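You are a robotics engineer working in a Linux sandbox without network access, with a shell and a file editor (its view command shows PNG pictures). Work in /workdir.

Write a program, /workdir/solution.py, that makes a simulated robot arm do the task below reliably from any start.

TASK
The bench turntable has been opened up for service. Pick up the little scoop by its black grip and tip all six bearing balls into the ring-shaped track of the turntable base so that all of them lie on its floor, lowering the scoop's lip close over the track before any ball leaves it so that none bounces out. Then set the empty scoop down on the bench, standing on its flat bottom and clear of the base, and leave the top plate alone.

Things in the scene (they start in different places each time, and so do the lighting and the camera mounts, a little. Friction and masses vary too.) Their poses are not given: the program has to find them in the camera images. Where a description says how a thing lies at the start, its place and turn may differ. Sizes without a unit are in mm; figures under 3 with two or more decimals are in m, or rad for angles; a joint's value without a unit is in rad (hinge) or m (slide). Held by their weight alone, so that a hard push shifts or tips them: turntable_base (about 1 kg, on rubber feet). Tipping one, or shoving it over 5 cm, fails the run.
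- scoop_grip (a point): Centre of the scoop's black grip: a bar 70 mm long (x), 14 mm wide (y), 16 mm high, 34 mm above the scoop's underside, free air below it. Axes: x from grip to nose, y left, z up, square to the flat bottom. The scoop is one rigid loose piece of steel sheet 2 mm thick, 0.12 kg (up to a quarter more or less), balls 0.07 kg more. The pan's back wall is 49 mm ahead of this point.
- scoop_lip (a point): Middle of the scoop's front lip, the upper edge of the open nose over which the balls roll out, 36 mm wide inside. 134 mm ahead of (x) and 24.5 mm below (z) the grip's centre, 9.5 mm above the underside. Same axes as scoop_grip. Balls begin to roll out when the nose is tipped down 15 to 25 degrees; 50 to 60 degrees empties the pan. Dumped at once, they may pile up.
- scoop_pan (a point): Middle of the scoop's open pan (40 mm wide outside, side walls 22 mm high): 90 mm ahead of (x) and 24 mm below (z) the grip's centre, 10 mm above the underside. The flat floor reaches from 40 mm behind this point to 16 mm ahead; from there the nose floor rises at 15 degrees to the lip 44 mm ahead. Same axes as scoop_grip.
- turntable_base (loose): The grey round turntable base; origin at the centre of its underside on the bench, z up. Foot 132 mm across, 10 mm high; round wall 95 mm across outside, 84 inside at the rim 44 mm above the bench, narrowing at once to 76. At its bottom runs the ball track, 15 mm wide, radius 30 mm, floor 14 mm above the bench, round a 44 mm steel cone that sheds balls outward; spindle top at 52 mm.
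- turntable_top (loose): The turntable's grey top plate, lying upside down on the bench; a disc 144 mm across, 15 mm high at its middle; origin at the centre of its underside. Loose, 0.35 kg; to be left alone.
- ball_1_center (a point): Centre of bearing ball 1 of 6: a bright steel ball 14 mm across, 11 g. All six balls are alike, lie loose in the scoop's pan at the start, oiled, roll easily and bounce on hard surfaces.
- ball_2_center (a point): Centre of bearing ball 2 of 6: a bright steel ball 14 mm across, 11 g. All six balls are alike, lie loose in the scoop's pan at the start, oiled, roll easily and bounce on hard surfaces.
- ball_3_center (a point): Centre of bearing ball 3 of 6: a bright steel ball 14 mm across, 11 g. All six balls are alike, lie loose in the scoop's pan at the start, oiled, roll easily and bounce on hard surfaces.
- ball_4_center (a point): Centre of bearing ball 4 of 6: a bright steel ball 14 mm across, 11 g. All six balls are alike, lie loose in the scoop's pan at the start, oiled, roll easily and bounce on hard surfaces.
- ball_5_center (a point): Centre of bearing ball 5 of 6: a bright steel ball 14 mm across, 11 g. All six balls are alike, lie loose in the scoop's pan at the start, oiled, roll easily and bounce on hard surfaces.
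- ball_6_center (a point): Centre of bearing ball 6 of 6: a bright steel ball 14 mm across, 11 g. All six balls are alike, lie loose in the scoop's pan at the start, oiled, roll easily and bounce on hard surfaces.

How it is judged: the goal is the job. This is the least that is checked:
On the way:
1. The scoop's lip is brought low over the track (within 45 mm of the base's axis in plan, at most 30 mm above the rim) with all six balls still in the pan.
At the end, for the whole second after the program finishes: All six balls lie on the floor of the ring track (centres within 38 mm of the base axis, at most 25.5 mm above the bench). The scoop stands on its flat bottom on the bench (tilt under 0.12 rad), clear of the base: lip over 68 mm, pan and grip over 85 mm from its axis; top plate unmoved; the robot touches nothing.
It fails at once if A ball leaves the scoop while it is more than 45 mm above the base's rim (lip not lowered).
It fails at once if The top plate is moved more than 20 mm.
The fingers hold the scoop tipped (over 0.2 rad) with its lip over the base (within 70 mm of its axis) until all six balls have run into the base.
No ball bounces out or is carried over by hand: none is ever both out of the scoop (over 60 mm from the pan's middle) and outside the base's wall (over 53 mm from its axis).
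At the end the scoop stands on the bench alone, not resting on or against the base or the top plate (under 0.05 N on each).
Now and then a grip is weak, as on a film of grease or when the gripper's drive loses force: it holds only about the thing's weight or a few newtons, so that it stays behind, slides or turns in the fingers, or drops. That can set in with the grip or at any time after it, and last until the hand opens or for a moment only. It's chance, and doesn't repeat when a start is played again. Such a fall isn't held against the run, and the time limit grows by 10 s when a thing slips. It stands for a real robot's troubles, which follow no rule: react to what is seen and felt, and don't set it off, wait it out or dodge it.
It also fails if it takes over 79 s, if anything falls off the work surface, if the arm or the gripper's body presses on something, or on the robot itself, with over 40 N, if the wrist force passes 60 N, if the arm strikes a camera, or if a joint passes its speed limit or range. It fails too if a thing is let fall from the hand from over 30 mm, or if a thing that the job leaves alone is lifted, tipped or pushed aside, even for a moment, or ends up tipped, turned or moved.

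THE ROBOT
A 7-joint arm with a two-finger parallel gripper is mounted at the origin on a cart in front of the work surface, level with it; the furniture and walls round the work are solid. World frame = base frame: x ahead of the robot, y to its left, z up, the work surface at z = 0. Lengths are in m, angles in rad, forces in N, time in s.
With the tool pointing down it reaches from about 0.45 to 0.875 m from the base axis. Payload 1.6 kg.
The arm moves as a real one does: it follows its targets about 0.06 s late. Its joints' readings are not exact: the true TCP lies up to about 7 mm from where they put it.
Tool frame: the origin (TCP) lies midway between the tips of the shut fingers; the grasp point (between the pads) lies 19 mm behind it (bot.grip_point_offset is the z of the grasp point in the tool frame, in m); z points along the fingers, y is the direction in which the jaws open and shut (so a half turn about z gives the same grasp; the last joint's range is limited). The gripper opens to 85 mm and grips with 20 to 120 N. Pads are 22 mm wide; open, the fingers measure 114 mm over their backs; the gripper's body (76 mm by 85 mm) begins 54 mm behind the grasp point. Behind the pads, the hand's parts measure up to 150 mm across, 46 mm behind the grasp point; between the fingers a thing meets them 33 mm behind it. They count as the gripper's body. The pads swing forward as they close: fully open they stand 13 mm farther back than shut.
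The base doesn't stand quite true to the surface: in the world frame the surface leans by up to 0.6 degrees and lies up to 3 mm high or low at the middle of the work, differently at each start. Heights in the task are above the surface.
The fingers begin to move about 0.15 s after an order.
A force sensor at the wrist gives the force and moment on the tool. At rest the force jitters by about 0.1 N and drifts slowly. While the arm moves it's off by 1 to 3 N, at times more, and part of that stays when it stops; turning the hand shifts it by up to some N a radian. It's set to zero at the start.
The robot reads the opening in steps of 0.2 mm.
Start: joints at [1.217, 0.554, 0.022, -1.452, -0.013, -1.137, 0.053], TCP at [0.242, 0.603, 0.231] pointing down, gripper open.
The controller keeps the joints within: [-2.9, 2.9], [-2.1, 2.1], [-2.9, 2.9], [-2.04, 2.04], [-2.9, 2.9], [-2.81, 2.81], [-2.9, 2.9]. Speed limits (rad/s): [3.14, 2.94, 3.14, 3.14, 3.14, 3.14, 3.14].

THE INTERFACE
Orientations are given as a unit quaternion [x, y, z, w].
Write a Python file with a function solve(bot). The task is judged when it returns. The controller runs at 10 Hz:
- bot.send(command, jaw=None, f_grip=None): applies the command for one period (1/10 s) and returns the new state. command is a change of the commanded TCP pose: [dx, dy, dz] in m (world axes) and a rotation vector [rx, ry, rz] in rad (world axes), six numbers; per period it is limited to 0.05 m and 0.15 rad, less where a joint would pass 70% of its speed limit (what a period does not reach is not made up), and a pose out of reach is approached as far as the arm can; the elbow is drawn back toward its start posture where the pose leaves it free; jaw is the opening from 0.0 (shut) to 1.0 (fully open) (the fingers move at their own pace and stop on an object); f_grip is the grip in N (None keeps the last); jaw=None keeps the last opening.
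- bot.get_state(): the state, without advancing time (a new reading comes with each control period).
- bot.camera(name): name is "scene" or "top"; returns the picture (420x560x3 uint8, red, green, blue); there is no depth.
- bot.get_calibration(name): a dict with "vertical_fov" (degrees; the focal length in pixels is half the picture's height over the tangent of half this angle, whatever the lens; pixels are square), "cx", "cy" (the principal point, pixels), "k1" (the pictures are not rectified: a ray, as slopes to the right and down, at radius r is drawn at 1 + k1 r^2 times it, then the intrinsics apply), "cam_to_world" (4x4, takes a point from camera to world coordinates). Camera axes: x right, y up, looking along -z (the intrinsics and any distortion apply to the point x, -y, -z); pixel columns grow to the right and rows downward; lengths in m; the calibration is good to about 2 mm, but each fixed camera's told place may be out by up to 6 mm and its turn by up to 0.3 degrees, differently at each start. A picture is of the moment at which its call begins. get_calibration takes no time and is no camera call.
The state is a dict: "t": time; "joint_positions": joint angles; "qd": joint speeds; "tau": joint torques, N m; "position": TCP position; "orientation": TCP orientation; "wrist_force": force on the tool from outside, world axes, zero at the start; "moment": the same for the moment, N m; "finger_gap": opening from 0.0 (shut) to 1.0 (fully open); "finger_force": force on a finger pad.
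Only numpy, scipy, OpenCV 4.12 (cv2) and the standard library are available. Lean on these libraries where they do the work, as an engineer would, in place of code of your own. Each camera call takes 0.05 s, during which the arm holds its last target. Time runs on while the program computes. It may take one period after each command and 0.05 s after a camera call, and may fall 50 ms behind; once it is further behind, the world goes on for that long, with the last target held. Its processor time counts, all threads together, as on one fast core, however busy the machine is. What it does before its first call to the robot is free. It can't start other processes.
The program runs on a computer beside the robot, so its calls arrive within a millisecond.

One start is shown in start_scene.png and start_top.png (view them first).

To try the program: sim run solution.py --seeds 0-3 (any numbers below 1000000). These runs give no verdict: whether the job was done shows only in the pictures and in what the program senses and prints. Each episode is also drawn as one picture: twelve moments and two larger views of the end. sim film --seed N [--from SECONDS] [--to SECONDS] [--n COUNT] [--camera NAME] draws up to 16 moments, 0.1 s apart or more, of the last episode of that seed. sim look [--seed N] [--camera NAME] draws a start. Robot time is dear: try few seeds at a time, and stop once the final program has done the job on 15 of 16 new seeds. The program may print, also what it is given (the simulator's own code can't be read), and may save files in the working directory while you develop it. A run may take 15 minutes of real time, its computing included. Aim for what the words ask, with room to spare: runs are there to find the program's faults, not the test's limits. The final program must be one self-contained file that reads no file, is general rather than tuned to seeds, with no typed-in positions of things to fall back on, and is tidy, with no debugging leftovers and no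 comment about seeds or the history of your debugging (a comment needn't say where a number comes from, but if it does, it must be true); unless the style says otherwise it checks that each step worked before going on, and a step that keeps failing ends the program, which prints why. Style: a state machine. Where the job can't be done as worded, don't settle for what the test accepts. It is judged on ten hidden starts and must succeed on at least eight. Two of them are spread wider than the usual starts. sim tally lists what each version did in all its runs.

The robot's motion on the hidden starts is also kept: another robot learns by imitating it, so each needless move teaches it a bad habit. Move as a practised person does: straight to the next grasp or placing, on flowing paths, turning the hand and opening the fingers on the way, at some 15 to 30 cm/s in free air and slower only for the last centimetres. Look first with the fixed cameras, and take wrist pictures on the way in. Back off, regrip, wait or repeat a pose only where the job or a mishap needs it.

View /workdir/start_scene.png

View /workdir/start_top.png

```bash
cd /workdir; ls -la; sim --help; sim run --help; sim look --help; sim film --help; python3 -c "import matplotlib; print(matplotlib.__version__)"; nproc
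```

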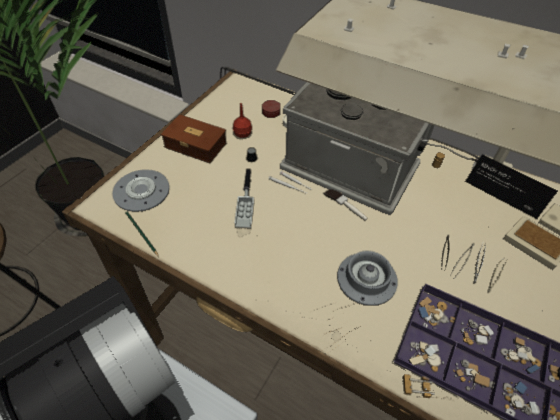

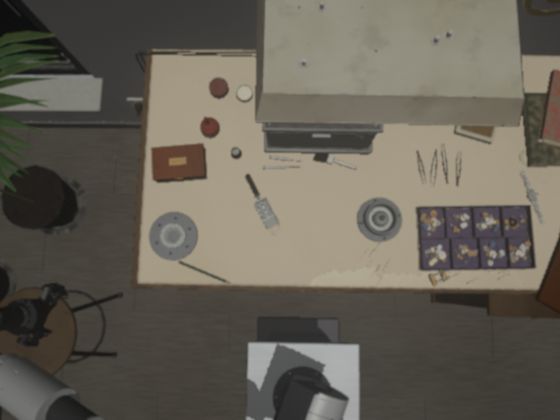

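```text
total 572
drwxr-xr-x  3 agent agent   4096 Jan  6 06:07 .
drwxr-xr-x 23 root  root    4096 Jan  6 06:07 ..
drwxr-xr-x  2 agent agent   4096 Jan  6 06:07 pics
-rw-r--r--  1 agent agent 347632 Jan  1  1970 start_scene.png
-rw-r--r--  1 agent agent 223291 Jan  1  1970 start_top.png
usage: sim [-h] {run,look,film,tally} ...

positional arguments:
  {run,look,film,tally}

options:
  -h, --help            show this help message and exit
usage: sim run [-h] [--seeds SEEDS] [--film] program

positional arguments:
  program

options:
  -h, --help     show this help message and exit
  --seeds SEEDS
  --film
usage: sim look [-h] [--seed SEED] [--camera CAMERA]

options:
  -h, --help       show this help message and exit
  --seed SEED
  --camera CAMERA
usage: sim film [-h] [--seed SEED] [--from START] [--to STOP] [--n N]
                [--camera CAMERA]

options:
  -h, --help       show this help message and exit
  --seed SEED
  --from START
  --to STOP
  --n N
  --camera CAMERA
4
Traceback (most recent call last):
  File "<string>", line 1, in <module>
    import matplotlib; print(matplotlib.__version__)
    ^^^^^^^^^^^^^^^^^
ModuleNotFoundError: No module named 'matplotlib'
```

```bash
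cd /workdir; for s in 0 1 2 3; do sim look --seed $s; done; sim look --seed 4 --camera top; ls -la pics; sim tally
```

```text
picture: /workdir/pics/look_1.png
picture: /workdir/pics/look_2.png
picture: /workdir/pics/look_3.png
picture: /workdir/pics/look_4.png
picture: /workdir/pics/look_5.png
total 1596
drwxr-xr-x 2 agent agent   4096 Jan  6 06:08 .
drwxr-xr-x 3 agent agent   4096 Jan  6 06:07 ..
-rw-r--r-- 1 agent agent 338633 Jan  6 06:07 look_1.png
-rw-r--r-- 1 agent agent 345211 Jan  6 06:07 look_2.png
-rw-r--r-- 1 agent agent 353767 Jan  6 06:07 look_3.png
-rw-r--r-- 1 agent agent 350049 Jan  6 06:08 look_4.png
-rw-r--r-- 1 agent agent 226001 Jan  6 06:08 look_5.png
no runs yet
```

```bash
cd /workdir; mkdir -p data; cat > capture.py <<'E'
import numpy as np, pickle, glob
def solve(bot):
    d={'state':bot.get_state(),'off':bot.grip_point_offset}
    for n in ('scene','top'):
        d[n]=[bot.camera(n) for _ in range(2)]; d[n+'_cal']=bot.get_calibration(n)
    k=len(glob.glob('/workdir/data/s*.pkl'))
    pickle.dump(d,open('/workdir/data/s%03d.pkl'%k,'wb'))
    print(k,d['state'],d['scene_cal'],d['top_cal'],[a for a in dir(bot) if not a.startswith('_')])
E
time sim run capture.py --seeds 0-1; ls data
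```

```text
seed 0: ran (1.5 s)
  peaks (forces smoothed over 0.04 s; joint_speed as a share of its limit): {'wrist_N': 0.02, 'joint_speed': 0.0}
  printed:
    0 {'t': 0.0, 'joint_positions': array([ 1.21719372,  0.55437687,  0.02248159, -1.45153412, -0.01292444,
           -1.13658833,  0.05281646]), 'qd': array([-1.62192662e-03, -7.54851988e-04, -1.31688561e-03,  6.88004261e-05,
            1.16786458e-03,  2.46788968e-03,  3.80395973e-04]), 'tau': array([-1.05401877e-01, -4.14056801e+01, -1.64786205e+00,  1.41928791e+01,
           -5.31046281e-01, -3.76205667e-02,  5.34523336e-02]), 'position': array([0.24209575, 0.6031823 , 0.23081401]), 'orientation': array([ 8.28396146e-01,  5.60142551e-01, -3.37627137e-04,  1.84355179e-04]), 'wrist_force': array([0., 0., 0.]), 'moment': array([-0.00200866, -0.00129928, -0.00302135]), 'finger_force': 0.0, 'finger_gap': 1.0008196721311475} {'vertical_fov': 51.06465345113283, 'cx': 272.09566048726896, 'cy': 205.82784589373043, 'k1': 0.047868891117714155, 'cam_to_world': array([[ 0.52026942,  0.66919503, -0.53056361, -0.02853449],
           [-0.85355788,  0.38743257, -0.34833168, -0.31590334],
           [-0.02754421,  0.63409306,  0.77276601,  0.84593748],
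           [ 0.        ,  0.        ,  0.        ,  1.        ]])} {'vertical_fov': 48.291776476549884, 'cx': 282.39991479753604, 'cy': 213.30199026097304, 'k1': -0.04114997549899053, 'cam_to_world': array([[ 0.00262269,  0.98846463, -0.15142918,  0.34453969],
           [-0.99999074,  0.00207559, -0.00377085,  0.06633748],
           [-0.00341305,  0.15143767,  0.98846092,  1.35572178],
           [ 0.        ,  0.        ,  0.        ,  1.        ]])} ['MotionError', 'camera', 'get_calibration', 'get_state', 'grip_point_offset', 'send']
seed 1: ran (1.5 s)
  peaks (forces smoothed over 0.04 s; joint_speed as a share of its limit): {'wrist_N': 0.02, 'joint_speed': 0.0}
  printed:
    1 {'t': 0.0, 'joint_positions': array([ 1.21721785,  0.55438143,  0.02246933, -1.45154436, -0.01291948,
           -1.13656175,  0.05279548]), 'qd': array([-1.46143287e-03, -6.41122738e-05,  1.94197041e-03,  1.16858572e-03,
            1.35526443e-03,  1.90412745e-03,  5.83611873e-04]), 'tau': array([-3.96265228e-01, -4.10217890e+01, -1.67990084e+00,  1.43297286e+01,
           -4.91973871e-01,  2.48836856e-03,  5.25406700e-02]), 'position': array([0.24208704, 0.60318794, 0.23080762]), 'orientation': array([ 8.28386985e-01,  5.60156103e-01, -3.32453217e-04,  1.81560623e-04]), 'wrist_force': array([0., 0., 0.]), 'moment': array([ 0.00298149, -0.00682152,  0.00201822]), 'finger_force': 0.0, 'finger_gap': 1.0008196721311475} {'vertical_fov': 51.06465345113283, 'cx': 272.09566048726896, 'cy': 205.82784589373043, 'k1': 0.047868891117714155, 'cam_to_world': array([[ 0.53415039,  0.65375629, -0.53599074, -0.00546974],
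           [-0.84535547,  0.40736549, -0.34558283, -0.29233911],
           [-0.00758281,  0.63769591,  0.77025089,  0.85243649],
           [ 0.        ,  0.        ,  0.        ,  1.        ]])} {'vertical_fov': 48.291776476549884, 'cx': 282.39991479753604, 'cy': 213.30199026097304, 'k1': -0.04114997549899053, 'cam_to_world': array([[-0.01912764,  0.99270631, -0.11903077,  0.35525216],
           [-0.99980486, -0.0184034 ,  0.00718076,  0.06393132],
           [ 0.00493781,  0.11914489,  0.9928646 ,  1.34983599],
           [ 0.        ,  0.        ,  0.        ,  1.        ]])} ['MotionError', 'camera', 'get_calibration', 'get_state', 'grip_point_offset', 'send']
2 run
s000.pkl
s001.pkl

real	0m10.107s
user	0m0.065s
sys	0m0.020s
```

```bash
cd /workdir; sed -i '$d' capture.py; sim run capture.py --seeds 2-23 | tail -3; ls data pics; cat > mont.py <<'E'
import pickle,cv2,numpy as np,sys
D=[pickle.load(open('data/s%03d.pkl'%k,'rb')) for k in range(24)]
for j in range(2):
    ims=[cv2.putText(cv2.resize(d['top'][0][60:330,110:500,::-1],None,fx=1.3,fy=1.3),str(j*12+i),(5,25),0,.8,(0,255,0),2) for i,d in enumerate(D[j*12:j*12+12])]
    cv2.imwrite('m%d.png'%j,np.vstack([np.hstack(ims[r*3:r*3+3]) for r in range(4)]))
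ims=[d['scene'][0][...,::-1] for d in D[:9]]
cv2.imwrite('ms.png',np.vstack([np.hstack(ims[r*3:r*3+3]) for r in range(3)]))
print(np.std(D[0]['top'][0].astype(float)-D[0]['top'][1]),np.std(D[0]['scene'][0].astype(float)-D[0]['scene'][1]),D[0]['off'])
E
python3 mont.py
```

View /workdir/m0.png

View /workdir/m1.png

View /workdir/ms.png

```text
seed 23: ran (1.5 s)
  peaks (forces smoothed over 0.04 s; joint_speed as a share of its limit): {'wrist_N': 0.02, 'joint_speed': 0.0}
22 run
data:
s000.pkl
s001.pkl
s002.pkl
s003.pkl
s004.pkl
s005.pkl
s006.pkl
s007.pkl
s008.pkl
s009.pkl
s010.pkl
s011.pkl
s012.pkl
s013.pkl
s014.pkl
s015.pkl
s016.pkl
s017.pkl
s018.pkl
s019.pkl
s020.pkl
s021.pkl
s022.pkl
s023.pkl

pics:
look_1.png
look_2.png
look_3.png
look_4.png
look_5.png
0.6870118218771915 1.2942917287362712 -0.0187
```

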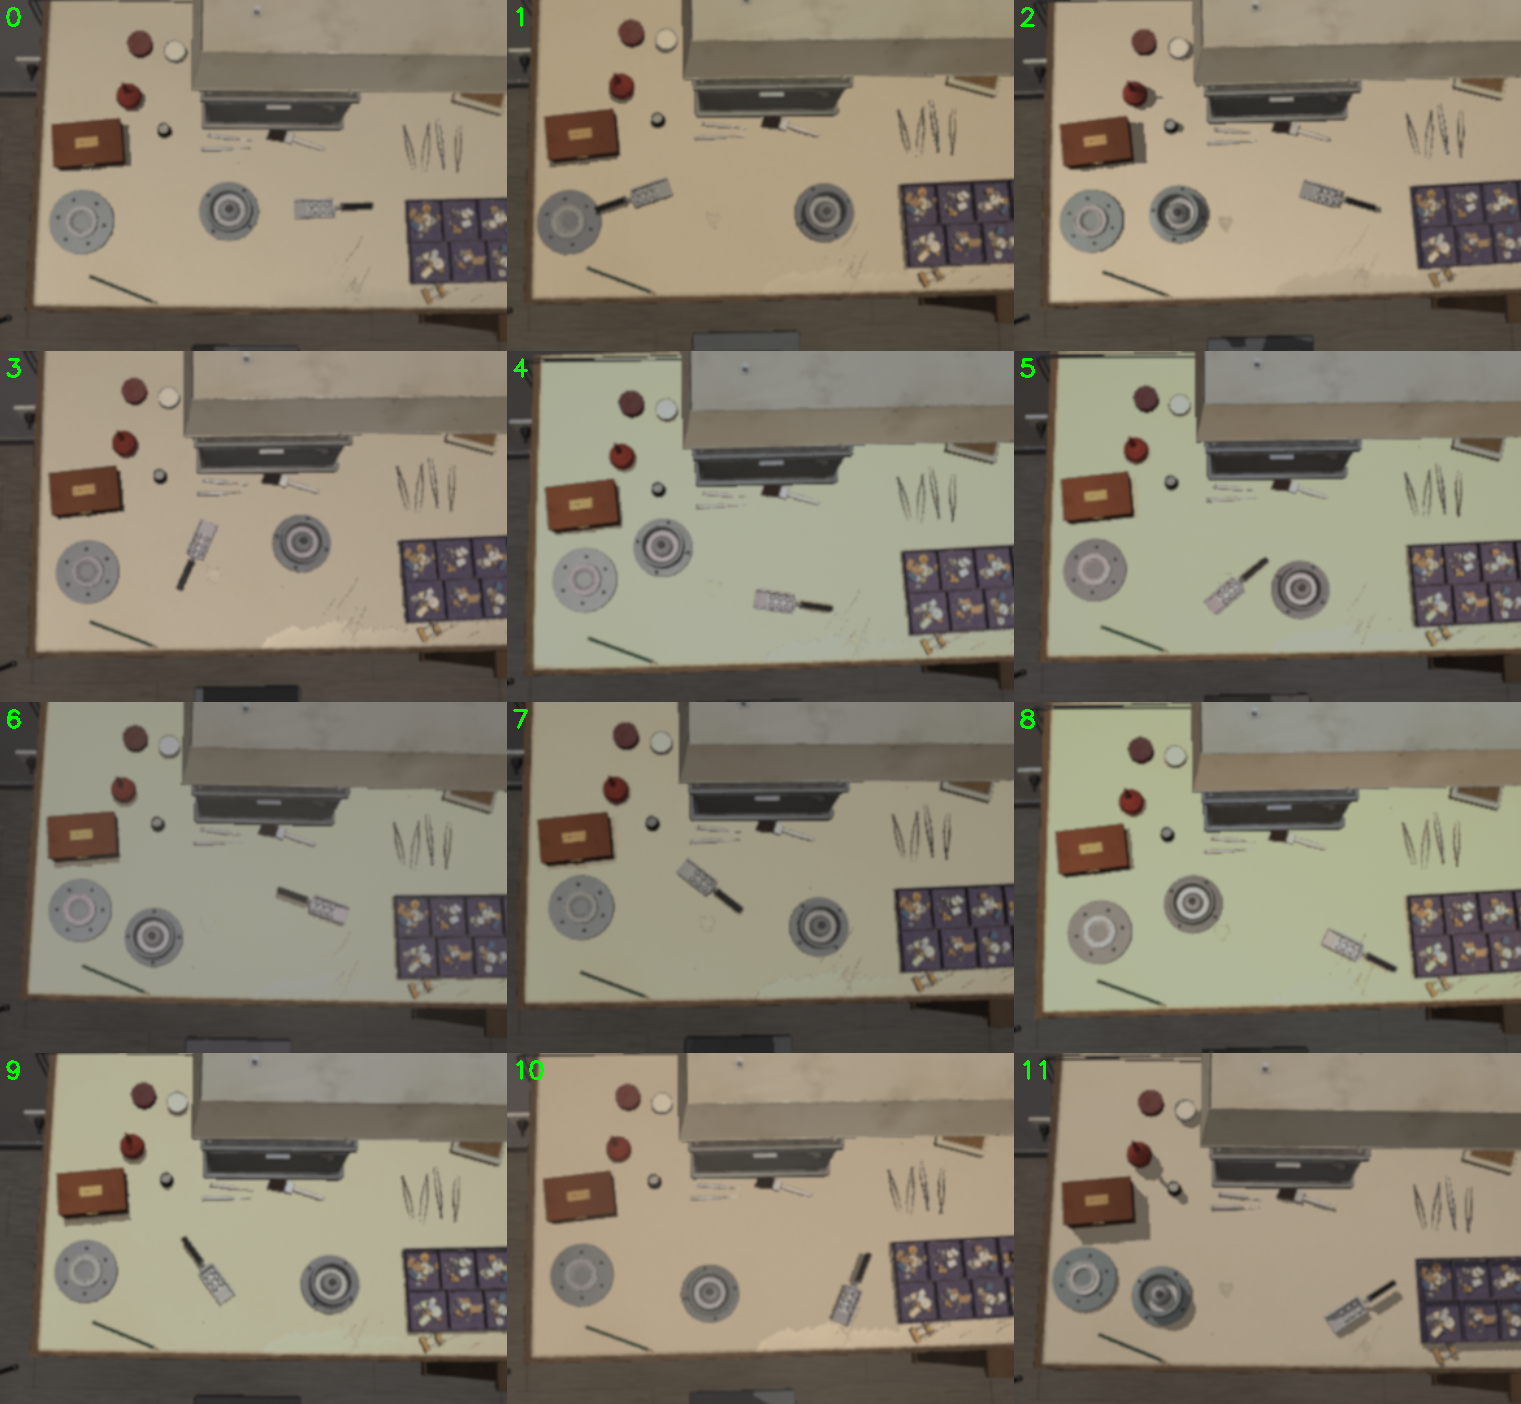

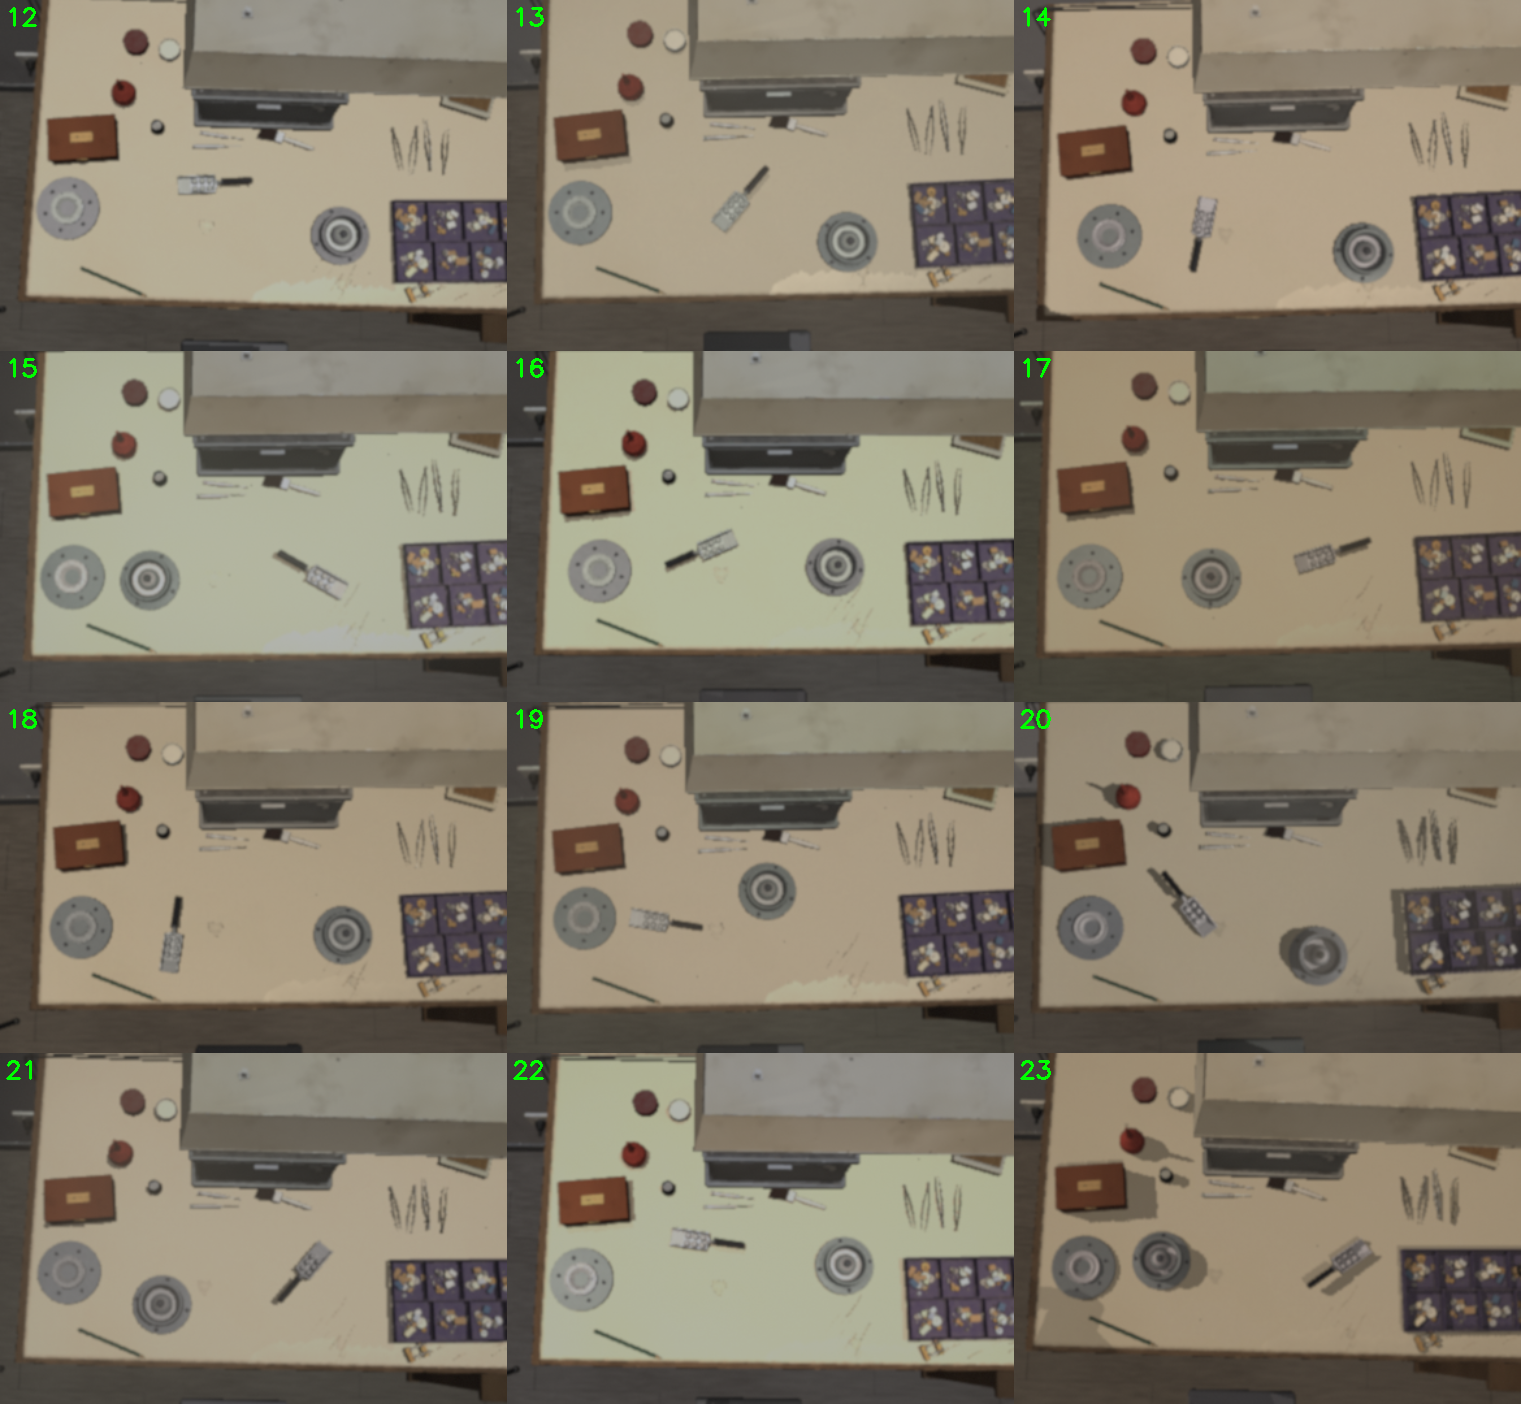

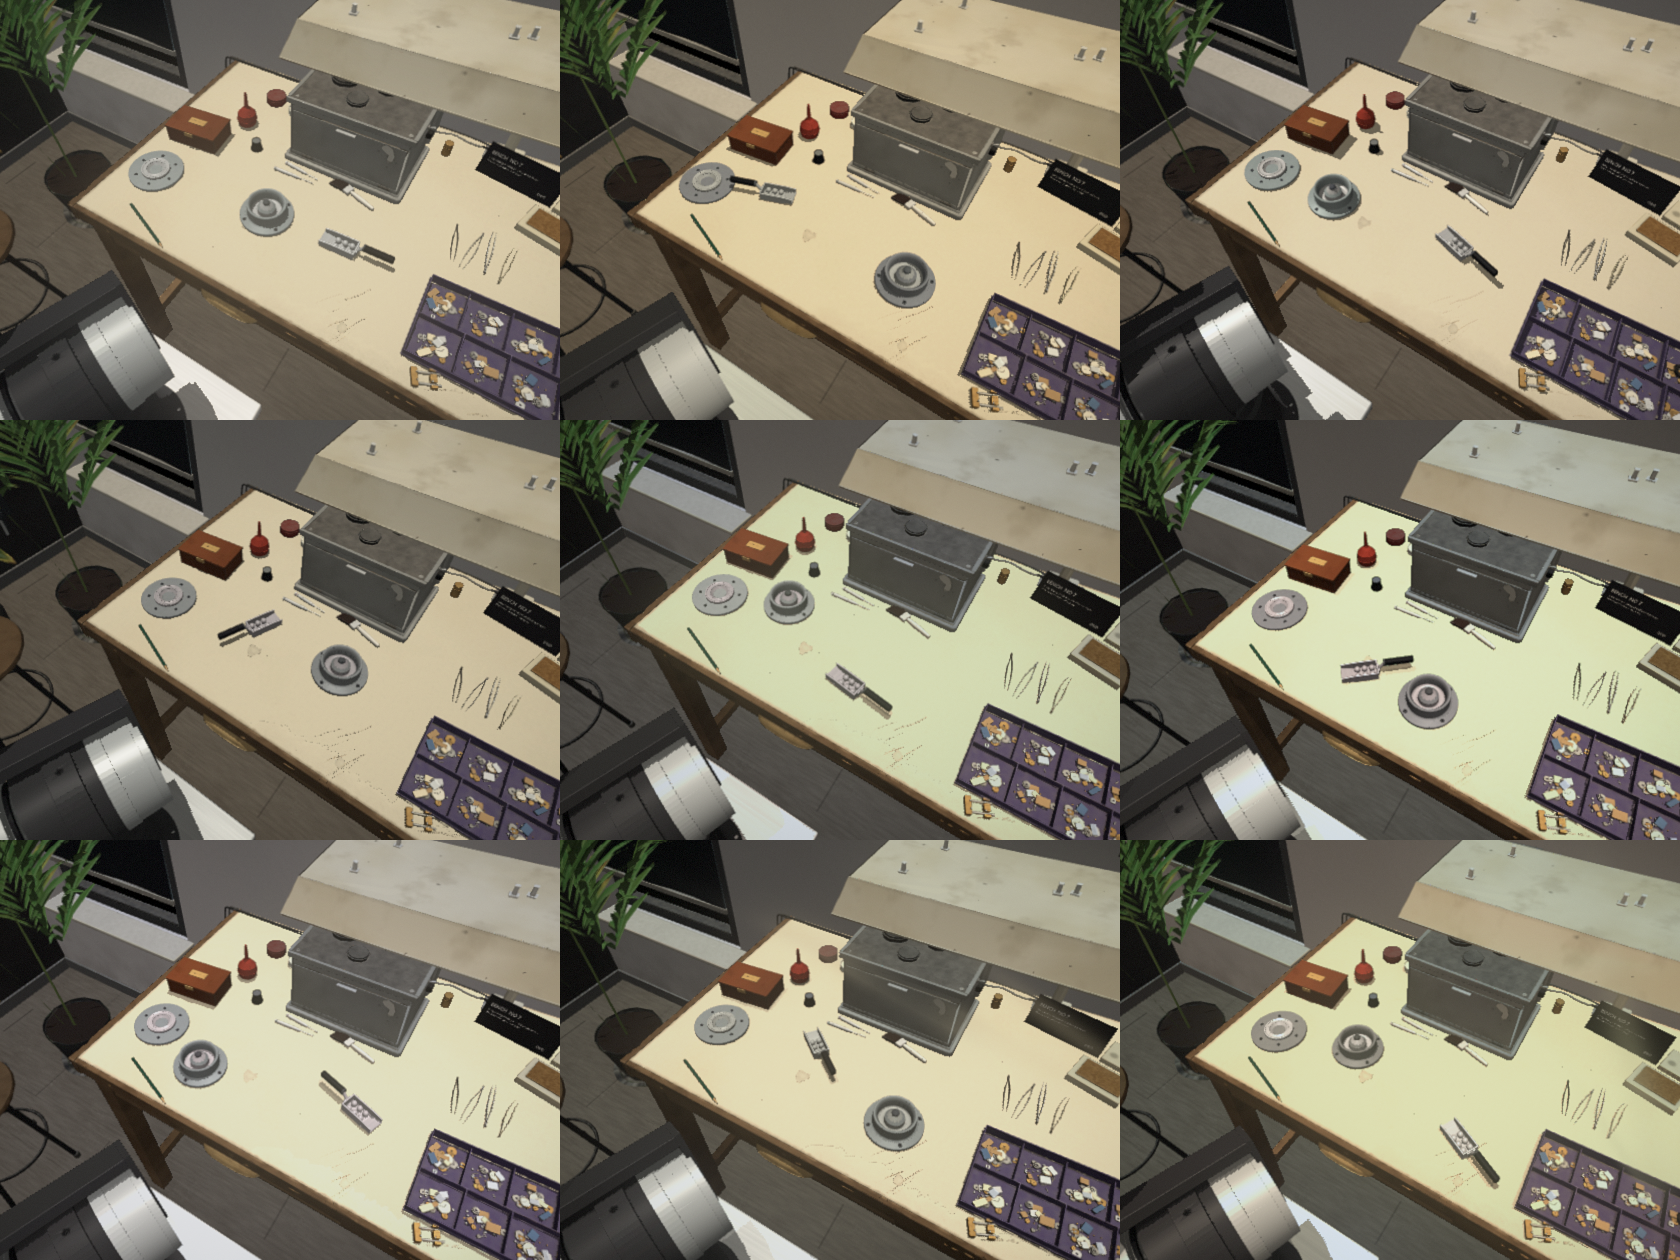

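```bash
cd /workdir; cat > util.py <<'E'
import pickle,cv2,numpy as np
def load(k): return pickle.load(open('data/s%03d.pkl'%k,'rb'))
def proj(cal,P):
    T=cal['cam_to_world']; c=(np.asarray(P)-T[:3,3])@T[:3,:3]
    x=c[...,0]/-c[...,2]; y=c[...,1]/c[...,2]; s=1+cal['k1']*(x*x+y*y); f=210/np.tan(np.radians(cal['vertical_fov'])/2)
    return np.stack([cal['cx']+f*x*s,cal['cy']+f*y*s],-1)
def ray(cal,u,v):
    f=210/np.tan(np.radians(cal['vertical_fov'])/2); d=np.array([u-cal['cx'],v-cal['cy']])/f; x=d.copy()
    for _ in range(8): x=d/(1+cal['k1']*x@x)
    T=cal['cam_to_world']; return T[:3,3],T[:3,:3]@np.array([x[0],-x[1],-1])
def tri(rs):
    A=np.zeros((3,3));b=np.zeros(3)
    for o,d in rs:
        d=d/np.linalg.norm(d);M=np.eye(3)-np.outer(d,d);A+=M;b+=M@o
    return np.linalg.solve(A,b)
def rect(im,cal,z,xr=(0.35,1.0),yr=(-0.45,0.6),res=0.001):
    X,Y=np.meshgrid(np.arange(xr[1],xr[0],-res),np.arange(yr[1],yr[0],-res),indexing='ij')
    uv=proj(cal,np.stack([X,Y,X*0+z],-1)).astype(np.float32)
    return cv2.remap(im,uv[...,0],uv[...,1],cv2.INTER_CUBIC)
E
python3 - <<'E'
from util import *
d=load(0)
o=[]
for n in ('top','scene'):
    r=rect(d[n][0],d[n+'_cal'],0)[...,::-1].copy()
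    for x in np.arange(.4,1,.1): cv2.line(r,(0,int(round((1-x)*1000))),(1100,int(round((1-x)*1000))),(0,255,0)); cv2.putText(r,'%.1f'%x,(0,int((1-x)*1000)),0,.5,(0,255,0))
    for y in np.arange(-.4,.6,.1): cv2.line(r,(int(round((.6-y)*1000)),0),(int(round((.6-y)*1000)),700),(0,255,0)); cv2.putText(r,'%.1f'%y,(int((.6-y)*1000),15),0,.5,(0,255,0))
    o.append(r)
cv2.imwrite('r.png',np.vstack(o))
a=cv2.resize(d['scene'][0][170:290,225:410,::-1],None,fx=7,fy=7,interpolation=cv2.INTER_CUBIC)
b=cv2.resize(d['top'][0][185:255,240:425,::-1],None,fx=7,fy=7,interpolation=cv2.INTER_CUBIC)
cv2.imwrite('z.png',np.vstack([a,b]))
cv2.imwrite('z2.png',np.vstack([cv2.resize(d[n][0][...,::-1],None,fx=2,fy=2,interpolation=cv2.INTER_CUBIC) for n in ('scene','top')]))
E
```

View /workdir/r.png

View /workdir/z.png

View /workdir/z2.png

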